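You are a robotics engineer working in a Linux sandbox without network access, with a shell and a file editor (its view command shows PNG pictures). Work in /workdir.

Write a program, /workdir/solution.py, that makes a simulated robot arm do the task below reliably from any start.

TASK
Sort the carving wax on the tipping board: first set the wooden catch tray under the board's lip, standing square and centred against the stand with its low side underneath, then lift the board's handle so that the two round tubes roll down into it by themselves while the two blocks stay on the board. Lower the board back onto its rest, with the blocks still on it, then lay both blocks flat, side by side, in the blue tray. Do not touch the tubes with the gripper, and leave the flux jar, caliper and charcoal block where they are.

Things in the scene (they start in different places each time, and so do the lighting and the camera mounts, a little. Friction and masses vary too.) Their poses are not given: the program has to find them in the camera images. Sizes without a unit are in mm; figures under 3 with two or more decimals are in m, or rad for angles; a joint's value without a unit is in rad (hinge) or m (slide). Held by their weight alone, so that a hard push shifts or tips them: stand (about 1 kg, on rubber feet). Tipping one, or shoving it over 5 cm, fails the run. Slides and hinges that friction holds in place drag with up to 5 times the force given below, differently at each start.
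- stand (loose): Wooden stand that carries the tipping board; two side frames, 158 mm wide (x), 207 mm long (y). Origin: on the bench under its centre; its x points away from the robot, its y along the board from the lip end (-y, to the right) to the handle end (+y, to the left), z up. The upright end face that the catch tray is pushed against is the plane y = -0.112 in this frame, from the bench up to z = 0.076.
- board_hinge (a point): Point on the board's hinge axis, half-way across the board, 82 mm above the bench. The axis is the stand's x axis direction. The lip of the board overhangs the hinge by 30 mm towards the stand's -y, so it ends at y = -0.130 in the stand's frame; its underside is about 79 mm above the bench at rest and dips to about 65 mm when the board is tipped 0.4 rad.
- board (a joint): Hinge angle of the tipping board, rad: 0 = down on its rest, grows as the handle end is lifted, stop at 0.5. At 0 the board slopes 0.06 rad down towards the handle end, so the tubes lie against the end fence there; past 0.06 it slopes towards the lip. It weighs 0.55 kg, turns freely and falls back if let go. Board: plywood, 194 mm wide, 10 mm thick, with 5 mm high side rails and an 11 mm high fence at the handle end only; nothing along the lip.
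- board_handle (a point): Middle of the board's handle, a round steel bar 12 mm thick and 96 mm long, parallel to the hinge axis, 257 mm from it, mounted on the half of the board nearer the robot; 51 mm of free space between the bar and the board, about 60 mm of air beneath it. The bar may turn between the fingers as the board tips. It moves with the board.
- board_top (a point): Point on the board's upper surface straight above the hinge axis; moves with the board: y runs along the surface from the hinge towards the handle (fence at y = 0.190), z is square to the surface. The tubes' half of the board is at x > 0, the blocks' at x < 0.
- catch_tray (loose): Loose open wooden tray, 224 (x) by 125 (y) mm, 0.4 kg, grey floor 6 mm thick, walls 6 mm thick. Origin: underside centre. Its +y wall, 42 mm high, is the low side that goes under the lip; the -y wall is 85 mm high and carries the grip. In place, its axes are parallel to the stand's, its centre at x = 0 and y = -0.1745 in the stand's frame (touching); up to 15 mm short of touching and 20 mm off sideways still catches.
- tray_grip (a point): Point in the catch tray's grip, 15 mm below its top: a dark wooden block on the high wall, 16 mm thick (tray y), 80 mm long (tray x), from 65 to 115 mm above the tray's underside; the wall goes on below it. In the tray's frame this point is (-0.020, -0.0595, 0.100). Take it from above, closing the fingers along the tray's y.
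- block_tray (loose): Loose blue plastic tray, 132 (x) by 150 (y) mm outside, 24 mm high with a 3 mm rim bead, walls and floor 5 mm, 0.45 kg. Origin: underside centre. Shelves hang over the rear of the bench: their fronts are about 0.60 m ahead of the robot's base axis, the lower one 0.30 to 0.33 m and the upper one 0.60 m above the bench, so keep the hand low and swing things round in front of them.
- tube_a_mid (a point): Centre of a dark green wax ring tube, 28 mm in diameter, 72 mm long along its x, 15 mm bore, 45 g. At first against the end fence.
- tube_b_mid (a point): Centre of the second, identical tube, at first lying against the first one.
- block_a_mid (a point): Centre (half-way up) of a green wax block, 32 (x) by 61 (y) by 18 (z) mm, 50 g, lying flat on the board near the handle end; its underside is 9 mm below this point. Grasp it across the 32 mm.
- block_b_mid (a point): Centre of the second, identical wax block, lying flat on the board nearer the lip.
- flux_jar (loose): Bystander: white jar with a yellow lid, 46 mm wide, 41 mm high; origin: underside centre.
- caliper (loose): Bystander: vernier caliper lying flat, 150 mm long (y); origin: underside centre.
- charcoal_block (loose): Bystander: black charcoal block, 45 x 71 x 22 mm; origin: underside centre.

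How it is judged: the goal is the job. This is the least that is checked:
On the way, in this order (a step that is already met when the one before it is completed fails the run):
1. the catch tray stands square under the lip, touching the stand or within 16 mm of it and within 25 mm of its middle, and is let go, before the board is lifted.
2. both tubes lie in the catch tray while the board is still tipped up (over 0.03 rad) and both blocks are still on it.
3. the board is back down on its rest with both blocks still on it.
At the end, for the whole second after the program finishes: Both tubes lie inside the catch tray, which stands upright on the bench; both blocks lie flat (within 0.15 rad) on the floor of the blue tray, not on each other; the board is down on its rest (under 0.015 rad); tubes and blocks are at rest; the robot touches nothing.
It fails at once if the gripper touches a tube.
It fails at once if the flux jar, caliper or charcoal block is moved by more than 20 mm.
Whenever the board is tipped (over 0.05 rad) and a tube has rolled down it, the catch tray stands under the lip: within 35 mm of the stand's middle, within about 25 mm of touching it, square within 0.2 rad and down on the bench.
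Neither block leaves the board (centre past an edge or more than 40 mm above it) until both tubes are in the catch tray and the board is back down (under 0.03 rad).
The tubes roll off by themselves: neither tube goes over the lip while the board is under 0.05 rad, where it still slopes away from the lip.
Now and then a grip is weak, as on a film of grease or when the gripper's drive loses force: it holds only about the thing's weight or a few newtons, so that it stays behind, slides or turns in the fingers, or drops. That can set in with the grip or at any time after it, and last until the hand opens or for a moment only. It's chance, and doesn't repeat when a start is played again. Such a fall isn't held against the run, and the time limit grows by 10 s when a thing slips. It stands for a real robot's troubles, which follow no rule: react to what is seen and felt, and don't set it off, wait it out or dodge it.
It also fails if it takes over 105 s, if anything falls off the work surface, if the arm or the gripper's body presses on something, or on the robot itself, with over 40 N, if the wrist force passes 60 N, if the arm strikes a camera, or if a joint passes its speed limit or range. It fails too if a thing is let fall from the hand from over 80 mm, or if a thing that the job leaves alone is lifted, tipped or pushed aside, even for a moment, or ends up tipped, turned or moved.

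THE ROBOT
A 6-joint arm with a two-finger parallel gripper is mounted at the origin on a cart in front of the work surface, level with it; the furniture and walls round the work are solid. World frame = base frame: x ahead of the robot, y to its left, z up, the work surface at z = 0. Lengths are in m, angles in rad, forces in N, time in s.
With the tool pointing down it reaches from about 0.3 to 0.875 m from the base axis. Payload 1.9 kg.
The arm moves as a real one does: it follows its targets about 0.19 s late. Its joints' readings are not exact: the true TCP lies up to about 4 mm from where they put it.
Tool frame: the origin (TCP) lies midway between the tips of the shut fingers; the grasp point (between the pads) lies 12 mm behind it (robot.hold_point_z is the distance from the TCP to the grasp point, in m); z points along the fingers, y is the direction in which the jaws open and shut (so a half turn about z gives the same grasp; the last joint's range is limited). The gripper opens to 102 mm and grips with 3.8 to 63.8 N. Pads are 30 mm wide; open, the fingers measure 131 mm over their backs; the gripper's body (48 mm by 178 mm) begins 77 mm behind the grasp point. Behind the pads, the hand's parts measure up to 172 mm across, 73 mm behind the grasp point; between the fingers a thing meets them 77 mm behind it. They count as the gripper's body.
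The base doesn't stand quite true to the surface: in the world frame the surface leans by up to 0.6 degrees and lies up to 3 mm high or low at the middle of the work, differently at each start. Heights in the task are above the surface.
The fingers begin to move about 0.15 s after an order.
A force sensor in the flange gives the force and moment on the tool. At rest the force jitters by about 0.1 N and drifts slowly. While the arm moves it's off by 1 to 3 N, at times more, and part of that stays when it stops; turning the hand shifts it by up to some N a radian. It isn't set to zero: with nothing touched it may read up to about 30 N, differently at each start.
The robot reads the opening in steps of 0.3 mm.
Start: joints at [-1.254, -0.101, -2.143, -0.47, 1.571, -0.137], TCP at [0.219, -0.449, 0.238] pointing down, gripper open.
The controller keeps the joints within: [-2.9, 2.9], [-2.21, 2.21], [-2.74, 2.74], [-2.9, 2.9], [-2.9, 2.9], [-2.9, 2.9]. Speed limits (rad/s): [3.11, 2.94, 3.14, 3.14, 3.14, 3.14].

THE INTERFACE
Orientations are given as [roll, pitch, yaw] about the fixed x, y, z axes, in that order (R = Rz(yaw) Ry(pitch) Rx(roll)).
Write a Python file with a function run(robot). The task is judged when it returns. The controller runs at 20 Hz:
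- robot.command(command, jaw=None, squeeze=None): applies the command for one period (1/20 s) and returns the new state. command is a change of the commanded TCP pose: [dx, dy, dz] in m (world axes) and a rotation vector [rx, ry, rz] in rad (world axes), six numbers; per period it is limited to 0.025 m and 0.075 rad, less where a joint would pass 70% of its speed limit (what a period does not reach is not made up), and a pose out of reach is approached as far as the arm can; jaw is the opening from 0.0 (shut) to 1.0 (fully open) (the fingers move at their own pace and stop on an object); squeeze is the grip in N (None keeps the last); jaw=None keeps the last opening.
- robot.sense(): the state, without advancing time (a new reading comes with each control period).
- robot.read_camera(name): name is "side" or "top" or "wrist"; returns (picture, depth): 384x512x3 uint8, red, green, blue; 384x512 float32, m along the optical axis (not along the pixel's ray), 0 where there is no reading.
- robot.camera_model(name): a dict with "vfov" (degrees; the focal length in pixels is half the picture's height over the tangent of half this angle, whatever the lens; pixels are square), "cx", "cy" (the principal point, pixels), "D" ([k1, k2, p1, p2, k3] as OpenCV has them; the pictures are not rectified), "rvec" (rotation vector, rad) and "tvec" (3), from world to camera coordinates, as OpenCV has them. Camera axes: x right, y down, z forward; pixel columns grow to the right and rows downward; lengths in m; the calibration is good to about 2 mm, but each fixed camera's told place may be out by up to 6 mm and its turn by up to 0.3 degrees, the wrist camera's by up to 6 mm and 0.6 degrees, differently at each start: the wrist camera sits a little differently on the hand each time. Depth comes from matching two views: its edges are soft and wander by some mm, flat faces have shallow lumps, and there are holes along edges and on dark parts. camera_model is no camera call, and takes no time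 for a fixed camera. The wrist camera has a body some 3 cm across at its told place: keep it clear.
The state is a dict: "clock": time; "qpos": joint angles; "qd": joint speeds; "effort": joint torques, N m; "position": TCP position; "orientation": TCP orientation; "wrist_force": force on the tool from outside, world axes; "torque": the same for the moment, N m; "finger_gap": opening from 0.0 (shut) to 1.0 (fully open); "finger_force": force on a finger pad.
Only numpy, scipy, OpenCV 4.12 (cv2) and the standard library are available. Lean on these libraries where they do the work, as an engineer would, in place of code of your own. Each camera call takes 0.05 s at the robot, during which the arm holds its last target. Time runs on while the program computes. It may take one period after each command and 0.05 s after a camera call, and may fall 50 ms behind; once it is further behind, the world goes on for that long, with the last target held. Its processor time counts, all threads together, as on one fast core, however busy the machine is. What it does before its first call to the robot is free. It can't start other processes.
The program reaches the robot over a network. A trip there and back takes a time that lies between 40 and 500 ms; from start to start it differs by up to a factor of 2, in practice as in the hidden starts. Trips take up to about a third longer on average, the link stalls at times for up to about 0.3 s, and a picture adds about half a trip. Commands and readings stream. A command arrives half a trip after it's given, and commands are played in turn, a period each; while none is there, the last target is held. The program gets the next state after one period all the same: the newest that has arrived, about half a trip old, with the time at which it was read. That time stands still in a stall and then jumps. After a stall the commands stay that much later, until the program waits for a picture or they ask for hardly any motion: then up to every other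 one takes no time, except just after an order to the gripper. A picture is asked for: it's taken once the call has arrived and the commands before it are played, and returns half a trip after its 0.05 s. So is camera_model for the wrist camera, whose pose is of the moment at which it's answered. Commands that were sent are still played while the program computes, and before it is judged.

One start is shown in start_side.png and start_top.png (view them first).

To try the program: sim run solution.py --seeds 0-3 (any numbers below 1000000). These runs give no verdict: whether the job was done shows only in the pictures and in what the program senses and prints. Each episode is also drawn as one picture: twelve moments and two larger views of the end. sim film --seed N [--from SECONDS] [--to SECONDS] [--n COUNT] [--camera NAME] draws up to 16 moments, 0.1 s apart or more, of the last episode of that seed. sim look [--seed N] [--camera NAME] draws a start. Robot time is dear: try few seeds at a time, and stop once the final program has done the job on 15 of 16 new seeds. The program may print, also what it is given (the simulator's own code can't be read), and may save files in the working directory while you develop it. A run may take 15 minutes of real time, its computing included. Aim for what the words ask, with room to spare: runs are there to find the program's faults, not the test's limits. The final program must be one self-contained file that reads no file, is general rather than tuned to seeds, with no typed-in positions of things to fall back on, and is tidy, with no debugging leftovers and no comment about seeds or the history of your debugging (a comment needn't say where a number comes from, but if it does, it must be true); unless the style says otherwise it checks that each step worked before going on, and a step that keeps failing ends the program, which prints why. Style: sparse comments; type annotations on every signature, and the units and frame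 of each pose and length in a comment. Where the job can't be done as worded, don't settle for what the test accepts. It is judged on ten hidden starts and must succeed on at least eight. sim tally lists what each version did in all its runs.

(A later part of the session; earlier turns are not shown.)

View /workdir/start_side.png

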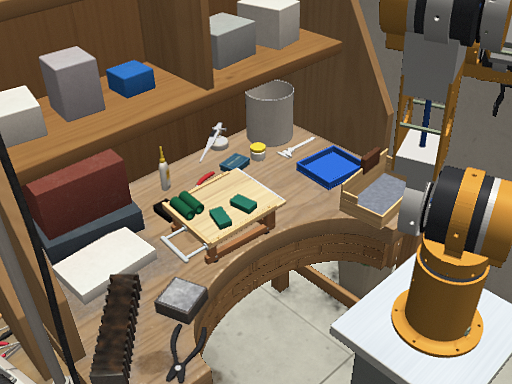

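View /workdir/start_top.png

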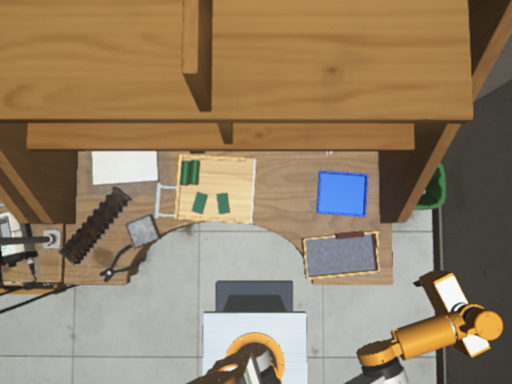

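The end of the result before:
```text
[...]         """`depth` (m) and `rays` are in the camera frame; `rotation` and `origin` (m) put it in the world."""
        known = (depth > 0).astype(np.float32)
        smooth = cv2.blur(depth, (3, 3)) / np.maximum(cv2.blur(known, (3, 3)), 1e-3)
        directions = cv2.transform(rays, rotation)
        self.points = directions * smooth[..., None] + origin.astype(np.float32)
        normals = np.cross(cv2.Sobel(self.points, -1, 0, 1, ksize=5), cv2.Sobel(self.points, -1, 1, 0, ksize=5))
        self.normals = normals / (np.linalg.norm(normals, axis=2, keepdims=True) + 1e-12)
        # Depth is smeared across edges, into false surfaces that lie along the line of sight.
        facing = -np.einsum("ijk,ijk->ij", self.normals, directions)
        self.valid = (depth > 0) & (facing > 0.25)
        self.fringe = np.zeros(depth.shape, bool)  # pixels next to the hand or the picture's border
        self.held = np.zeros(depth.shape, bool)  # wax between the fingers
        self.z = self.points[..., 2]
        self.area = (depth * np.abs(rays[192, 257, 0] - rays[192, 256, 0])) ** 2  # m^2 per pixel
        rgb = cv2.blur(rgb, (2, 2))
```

```bash
cd /workdir; sim run solution.py --seeds 100-103
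```

```text
seed 100: ran (65.87 s, 0.05 s of it while the program computed)
  peaks (forces smoothed over 0.04 s; joint_speed as a share of its limit): {'wrist_N': 7.71, 'joint_speed': 0.59}
  printed:
    catch tray: 1 mm off centre, 0 mm short, -0.01 rad askew
    done: tubes in the catch tray, board down, blocks in the blue tray
seed 101: ran (63.5 s, 0.05 s of it while the program computed)
  peaks (forces smoothed over 0.04 s; joint_speed as a share of its limit): {'wrist_N': 9.03, 'joint_speed': 0.54}
  printed:
    catch tray: -1 mm off centre, 2 mm short, 0.01 rad askew
    done: tubes in the catch tray, board down, blocks in the blue tray
seed 102: ran (64.03 s, 0.05 s of it while the program computed)
  peaks (forces smoothed over 0.04 s; joint_speed as a share of its limit): {'wrist_N': 8.39, 'joint_speed': 0.53}
  printed:
    catch tray: 1 mm off centre, 1 mm short, -0.00 rad askew
    done: tubes in the catch tray, board down, blocks in the blue tray
seed 103: ran (65.92 s, 0.05 s of it while the program computed)
  peaks (forces smoothed over 0.04 s; joint_speed as a share of its limit): {'wrist_N': 10.36, 'joint_speed': 0.56}
  printed:
    catch tray: -0 mm off centre, 1 mm short, -0.00 rad askew
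    done: tubes in the catch tray, board down, blocks in the blue tray
seed 100 drawn, picture: /workdir/pics/film_14_100.png
seed 101 drawn, picture: /workdir/pics/film_14_101.png
seed 102 drawn, picture: /workdir/pics/film_14_102.png
seed 103 drawn, picture: /workdir/pics/film_14_103.png
4 run
```

```bash
cd /workdir; sim run solution.py --seeds 104-107; cat > ends.py <<'E'
import cv2,numpy as np,glob,sys
o=[]
for i in range(int(sys.argv[1]),int(sys.argv[2])+1):
    a=cv2.imread(sorted(glob.glob(f'pics/film_*_{i}.png'))[-1])
    side=lambda r,c:cv2.resize(a[r*225+55:r*225+175,c*300+60:c*300+240],(360,240))
    o.append(np.hstack([side(0,0),side(1,1),side(2,3),cv2.resize(a[675+155:675+315,600+170:600+470],(450,240)),cv2.resize(a[675:1000,100:500],(295,240))]))
cv2.imwrite('m1.png',np.vstack(o))
E
python3 ends.py 100 107
```

View /workdir/m1.png

```text
seed 104: ran (64.58 s, 0.05 s of it while the program computed)
  peaks (forces smoothed over 0.04 s; joint_speed as a share of its limit): {'wrist_N': 8.19, 'joint_speed': 0.54}
  printed:
    catch tray: -0 mm off centre, 2 mm short, -0.00 rad askew
    done: tubes in the catch tray, board down, blocks in the blue tray
seed 105: ran (68.32 s, 0.05 s of it while the program computed)
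  peaks (forces smoothed over 0.04 s; joint_speed as a share of its limit): {'wrist_N': 8.0, 'joint_speed': 0.56}
  printed:
    catch tray: -1 mm off centre, 2 mm short, 0.00 rad askew
    done: tubes in the catch tray, board down, blocks in the blue tray
seed 106: ran (63.51 s, 0.05 s of it while the program computed)
  peaks (forces smoothed over 0.04 s; joint_speed as a share of its limit): {'wrist_N': 7.73, 'joint_speed': 0.55}
  printed:
    catch tray: -1 mm off centre, 2 mm short, -0.00 rad askew
    done: tubes in the catch tray, board down, blocks in the blue tray
seed 107: ran (64.92 s, 0.05 s of it while the program computed)
  peaks (forces smoothed over 0.04 s; joint_speed as a share of its limit): {'wrist_N': 8.84, 'joint_speed': 0.57}
  printed:
    catch tray: -0 mm off centre, 1 mm short, 0.00 rad askew
    done: tubes in the catch tray, board down, blocks in the blue tray
seed 104 drawn, picture: /workdir/pics/film_18_104.png
seed 105 drawn, picture: /workdir/pics/film_18_105.png
seed 106 drawn, picture: /workdir/pics/film_18_106.png
seed 107 drawn, picture: /workdir/pics/film_18_107.png
4 run
```

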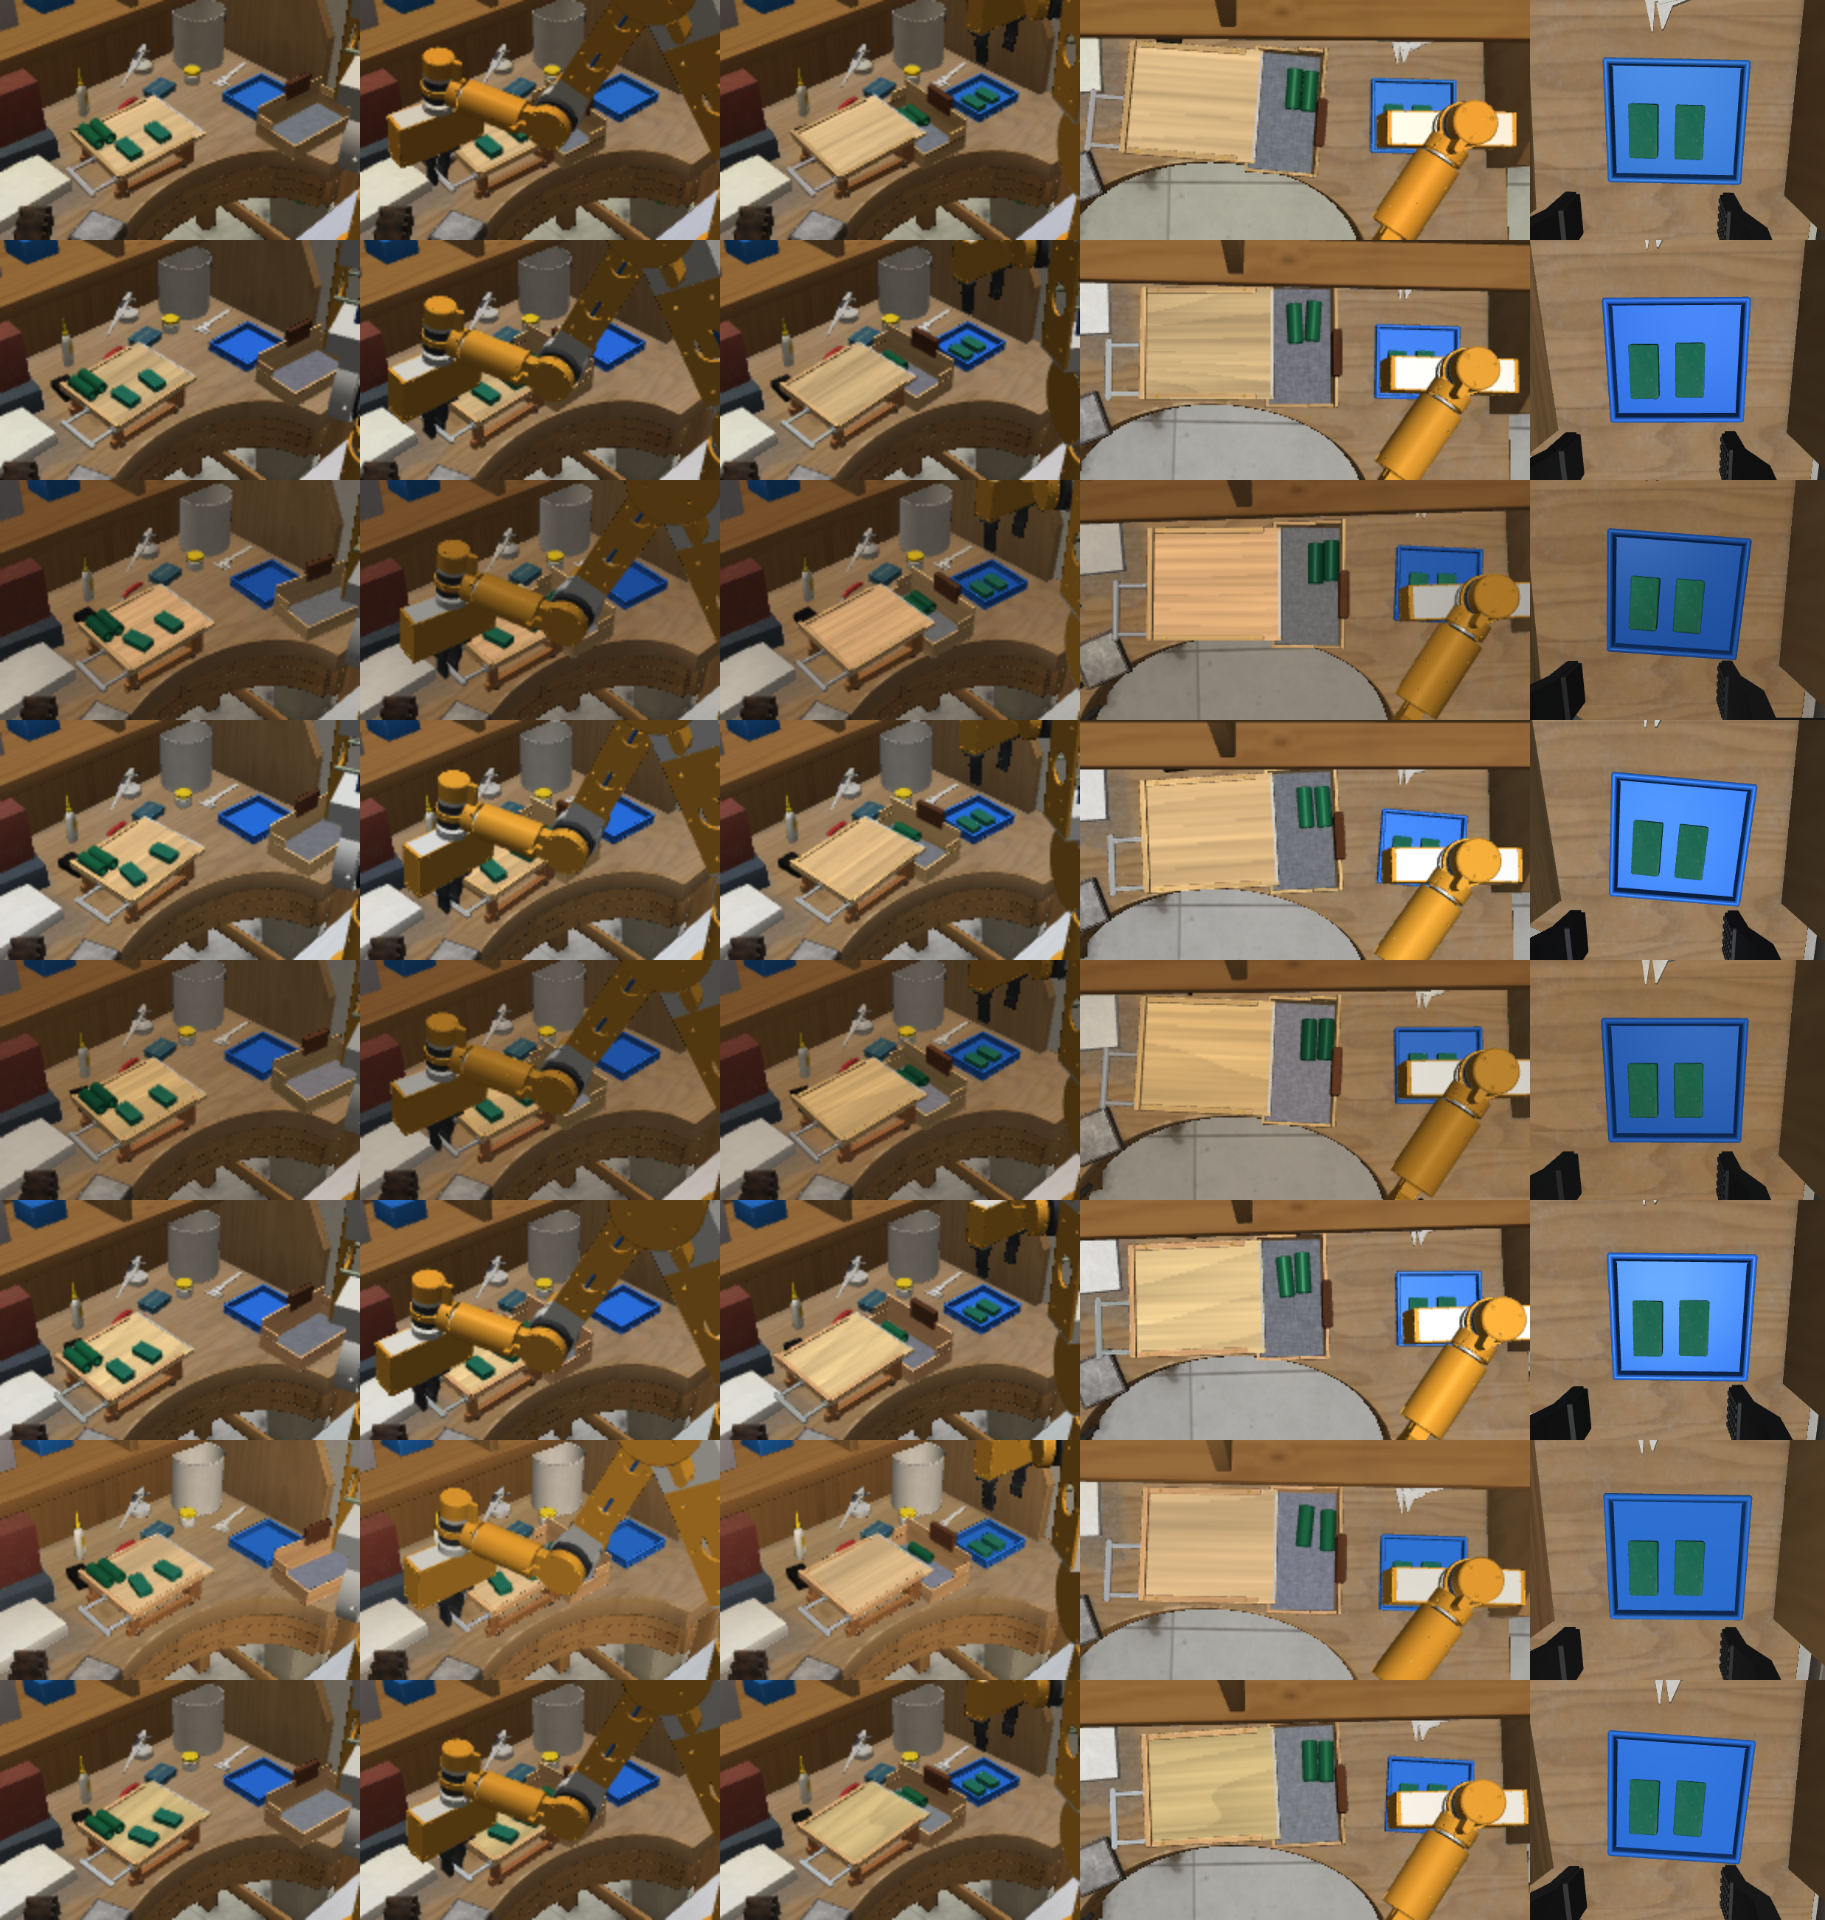

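```bash
cd /workdir; sim film --seed 107 --from 24 --to 31.5 --n 16 --camera side | sed 's/.*: //' | xargs -I{} cp {} m2.png; sim run solution.py --seeds 108-111
```

View /workdir/m2.png

```text
seed 108: ran (67.08 s, 0.05 s of it while the program computed)
  peaks (forces smoothed over 0.04 s; joint_speed as a share of its limit): {'wrist_N': 7.74, 'joint_speed': 0.56}
  printed:
    catch tray: -0 mm off centre, 2 mm short, 0.00 rad askew
    done: tubes in the catch tray, board down, blocks in the blue tray
seed 109: ran (74.54 s)
  peaks (forces smoothed over 0.04 s; joint_speed as a share of its limit): {'wrist_N': 9.54, 'joint_speed': 0.59}
  printed:
    the grip on the catch tray was weak
    catch tray: -172 mm off centre, 280 mm short, 1.71 rad askew
    catch tray: 1 mm off centre, 1 mm short, -0.01 rad askew
    done: tubes in the catch tray, board down, blocks in the blue tray
seed 110: ran (69.4 s, 0.05 s of it while the program computed)
  peaks (forces smoothed over 0.04 s; joint_speed as a share of its limit): {'wrist_N': 9.03, 'joint_speed': 0.57}
  printed:
    catch tray: -1 mm off centre, 1 mm short, -0.00 rad askew
    done: tubes in the catch tray, board down, blocks in the blue tray
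seed 111: ran (66.77 s)
  peaks (forces smoothed over 0.04 s; joint_speed as a share of its limit): {'wrist_N': 8.79, 'joint_speed': 0.59}
  printed:
    catch tray: 0 mm off centre, 0 mm short, 0.00 rad askew
    done: tubes in the catch tray, board down, blocks in the blue tray
seed 108 drawn, picture: /workdir/pics/film_22_108.png
seed 109 drawn, picture: /workdir/pics/film_22_109.png
seed 110 drawn, picture: /workdir/pics/film_22_110.png
seed 111 drawn, picture: /workdir/pics/film_22_111.png
4 run
```

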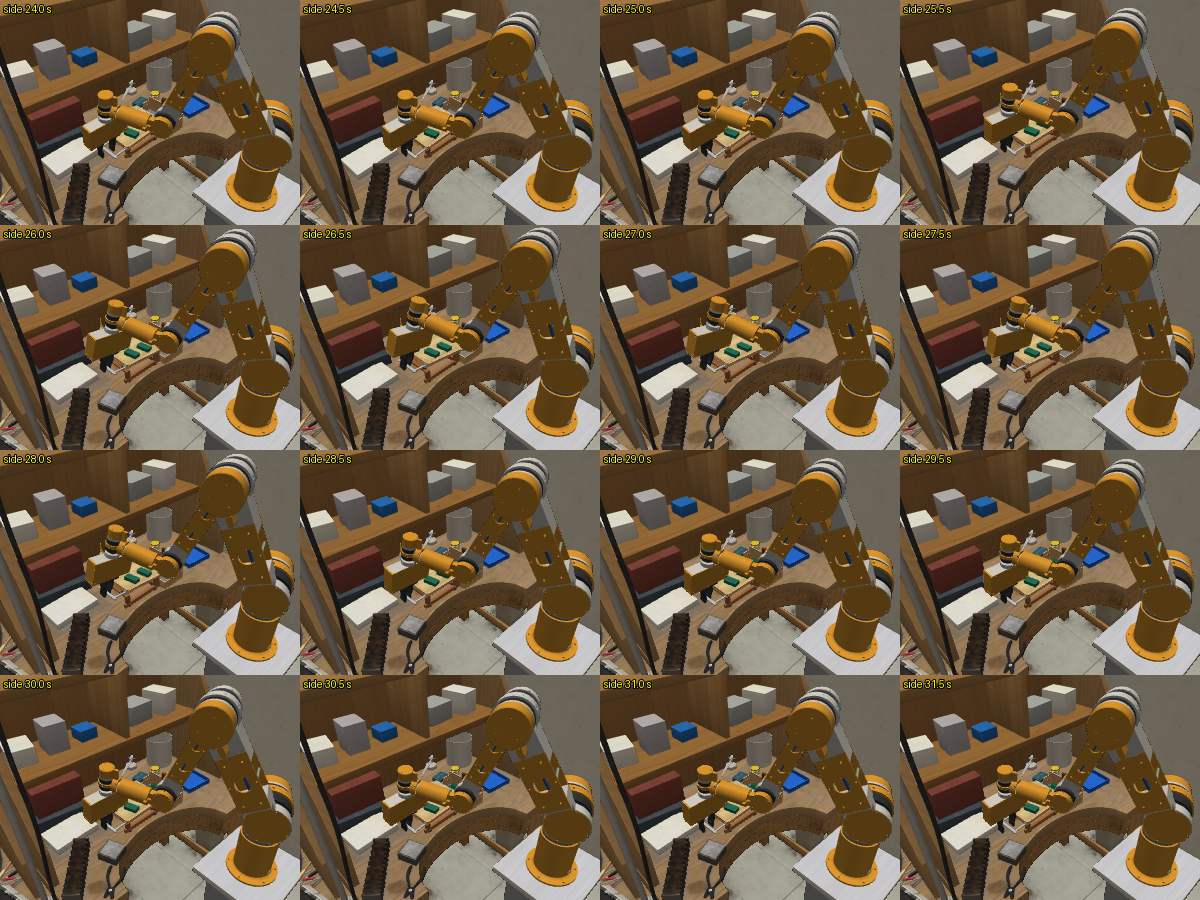

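```bash
cd /workdir; sim run solution.py --seeds 112-115; python3 ends.py 108 115; sim tally
```

View /workdir/m1.png

```text
seed 112: ran (73.79 s, 0.05 s of it while the program computed)
  peaks (forces smoothed over 0.04 s; joint_speed as a share of its limit): {'wrist_N': 8.62, 'joint_speed': 0.6}
  printed:
    the grip on the catch tray was weak
    catch tray: -169 mm off centre, 277 mm short, 1.75 rad askew
    catch tray: -2 mm off centre, 1 mm short, 0.00 rad askew
    done: tubes in the catch tray, board down, blocks in the blue tray
seed 113: ran (70.21 s)
  peaks (forces smoothed over 0.04 s; joint_speed as a share of its limit): {'wrist_N': 8.07, 'joint_speed': 0.58}
  printed:
    catch tray: 1 mm off centre, 1 mm short, -0.00 rad askew
    the grip on a block was weak
    done: tubes in the catch tray, board down, blocks in the blue tray
seed 114: ran (64.9 s, 0.05 s of it while the program computed)
  peaks (forces smoothed over 0.04 s; joint_speed as a share of its limit): {'wrist_N': 7.86, 'joint_speed': 0.57}
  printed:
    catch tray: -1 mm off centre, 1 mm short, -0.00 rad askew
    done: tubes in the catch tray, board down, blocks in the blue tray
seed 115: ran (65.26 s)
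  peaks (forces smoothed over 0.04 s; joint_speed as a share of its limit): {'wrist_N': 9.01, 'joint_speed': 0.55}
  printed:
    catch tray: 1 mm off centre, 1 mm short, 0.00 rad askew
    done: tubes in the catch tray, board down, blocks in the blue tray
seed 112 drawn, picture: /workdir/pics/film_26_112.png
seed 113 drawn, picture: /workdir/pics/film_26_113.png
seed 114 drawn, picture: /workdir/pics/film_26_114.png
seed 115 drawn, picture: /workdir/pics/film_26_115.png
4 run
version 1, p0.py: 1 runs, on seeds 1; peak wrist force 0 N, highest fall 0 mm, largest shift of a thing to be left alone 0 mm
version 2, p1.py: 1 runs, on seeds 2; peak wrist force 1 N, highest fall 0 mm, largest shift of a thing to be left alone 0 mm
version 3, dev.py: 1 runs, on seeds 1; peak wrist force 16 N, highest fall 45 mm, largest shift of a thing to be left alone 0 mm
version 4, dev.py: 3 runs, on seeds 2-4; peak wrist force 11 N, highest fall 62 mm, largest shift of a thing to be left alone 0 mm
version 5, inj.py: 1 runs, on seeds 5; peak wrist force 9 N, highest fall 99 mm, largest shift of a thing to be left alone 0 mm
version 6, inj.py: 1 runs, on seeds 5; peak wrist force 9 N, highest fall 104 mm, largest shift of a thing to be left alone 0 mm
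version 7, inj.py: 1 runs, on seeds 6; peak wrist force 10 N, highest fall 99 mm, largest shift of a thing to be left alone 0 mm
version 8, inj.py: 1 runs, on seeds 7; peak wrist force 8 N, highest fall 2 mm, largest shift of a thing to be left alone 0 mm
version 9, solution.py as it stands: 16 runs, on seeds 100-115; peak wrist force 10 N, highest fall 62 mm, largest shift of a thing to be left alone 0 mm
```

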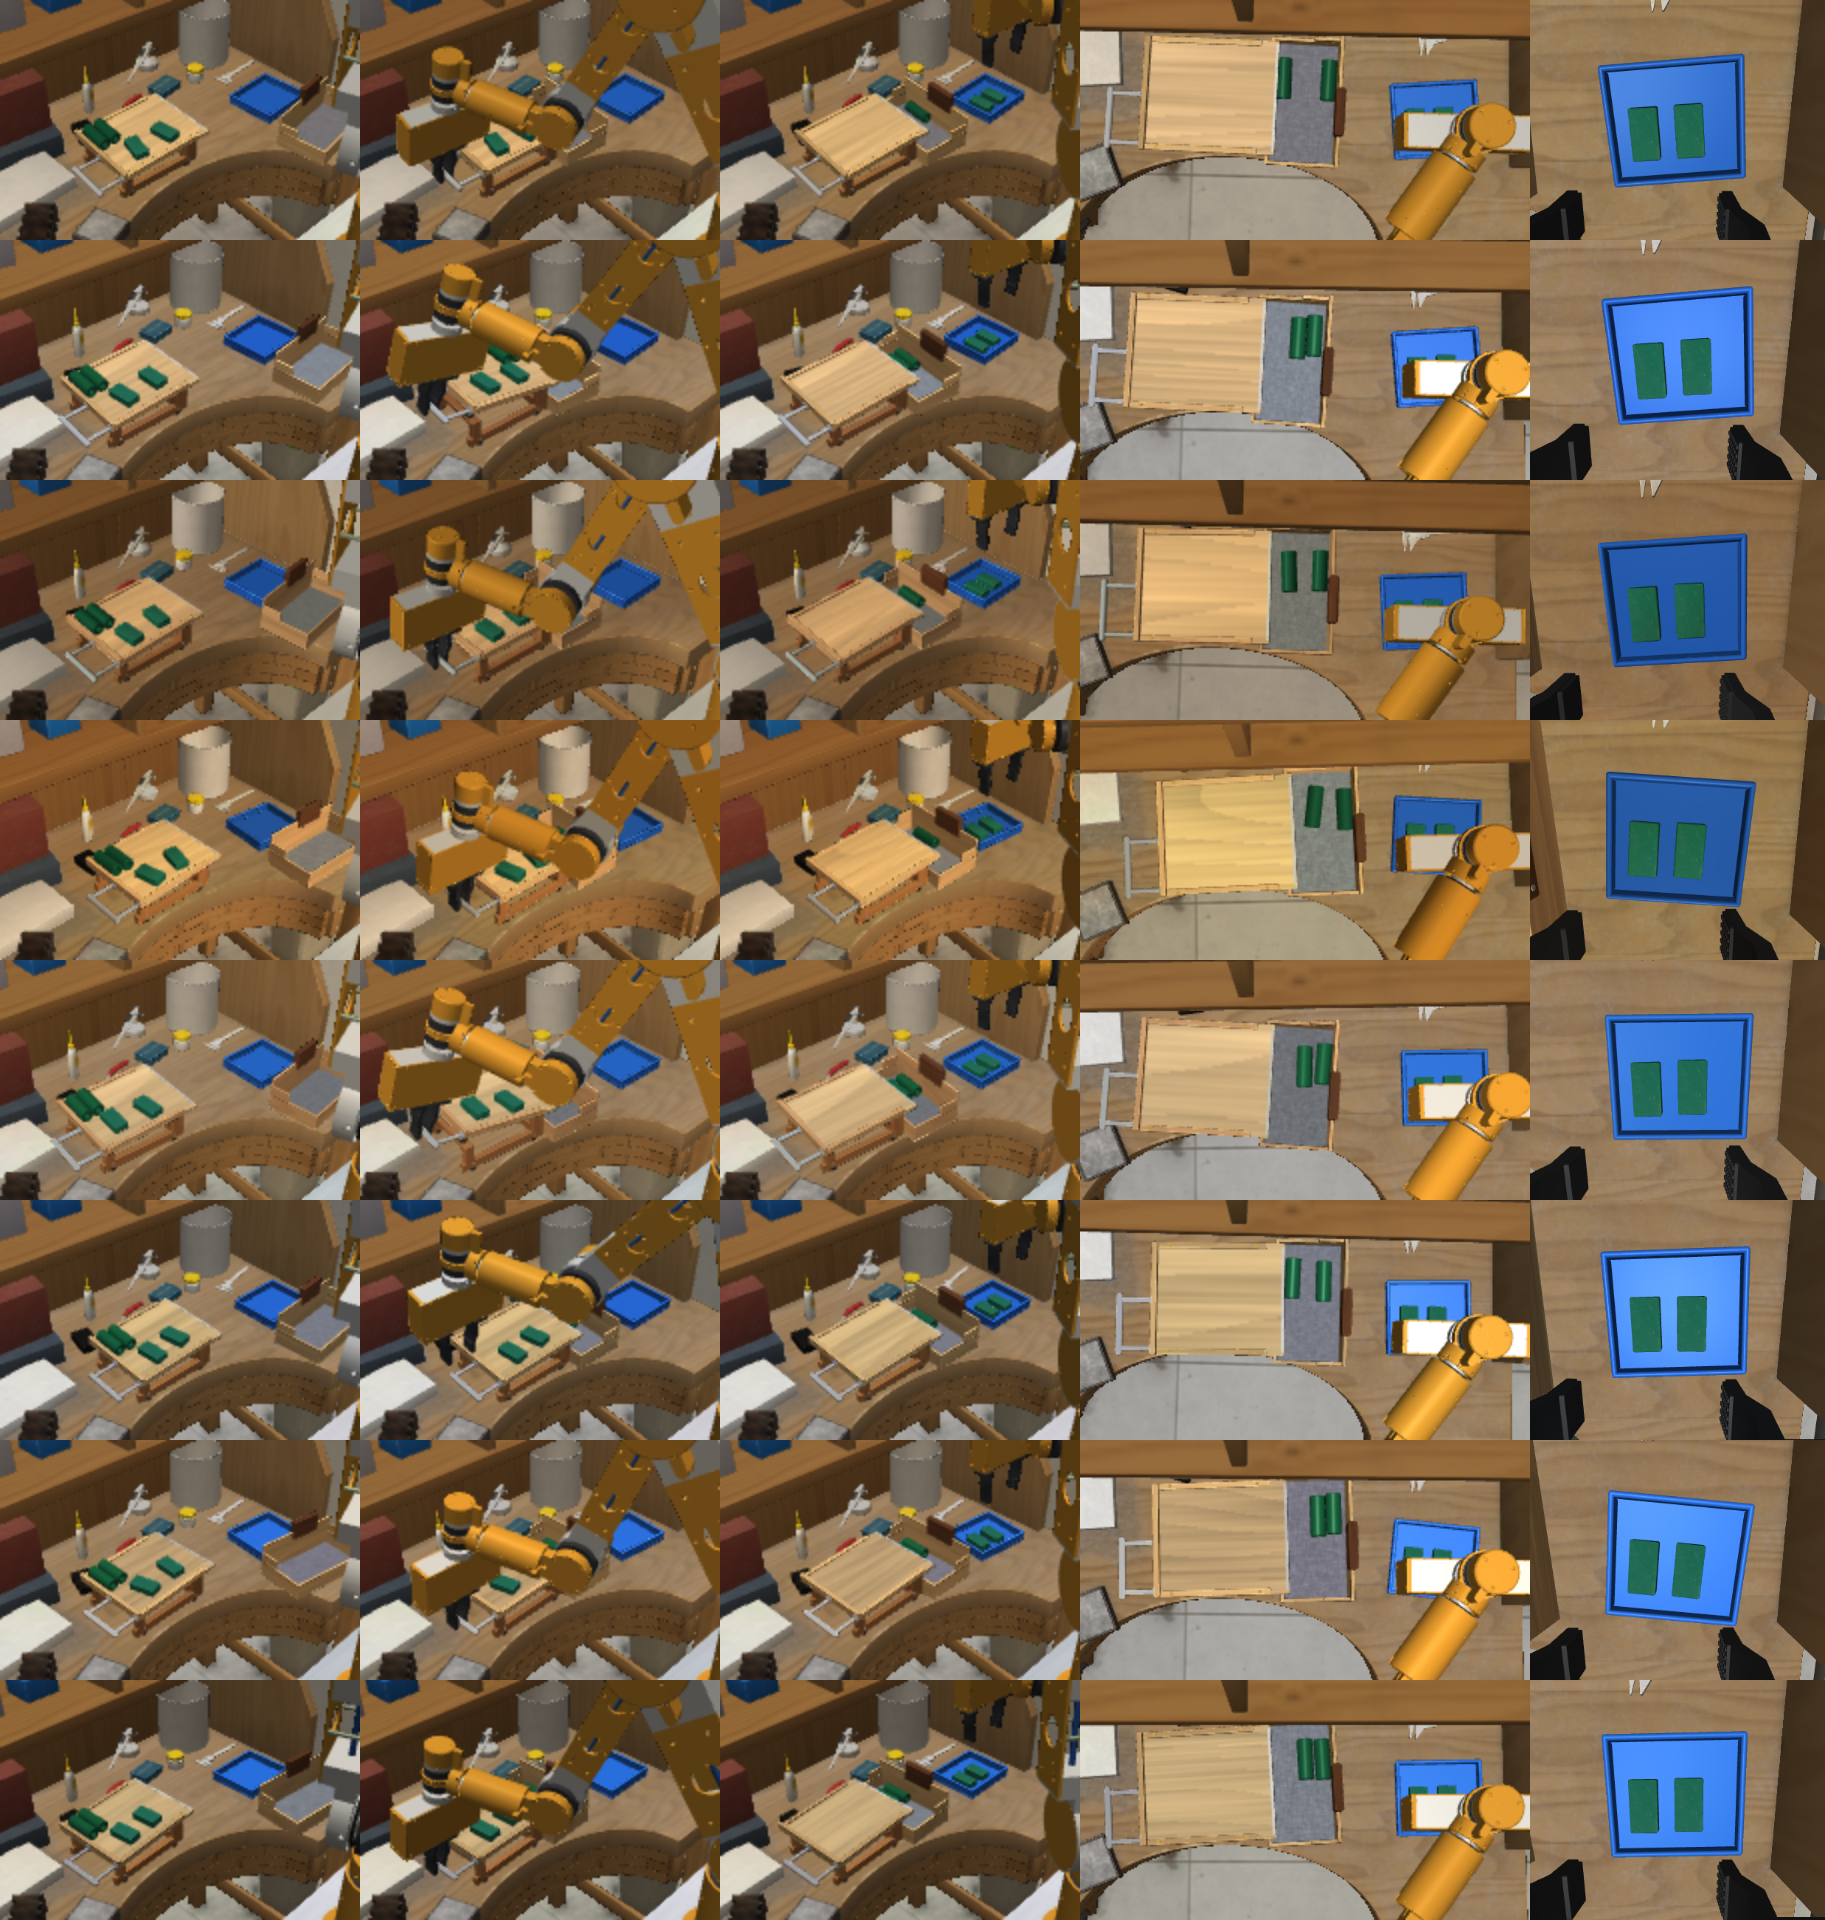

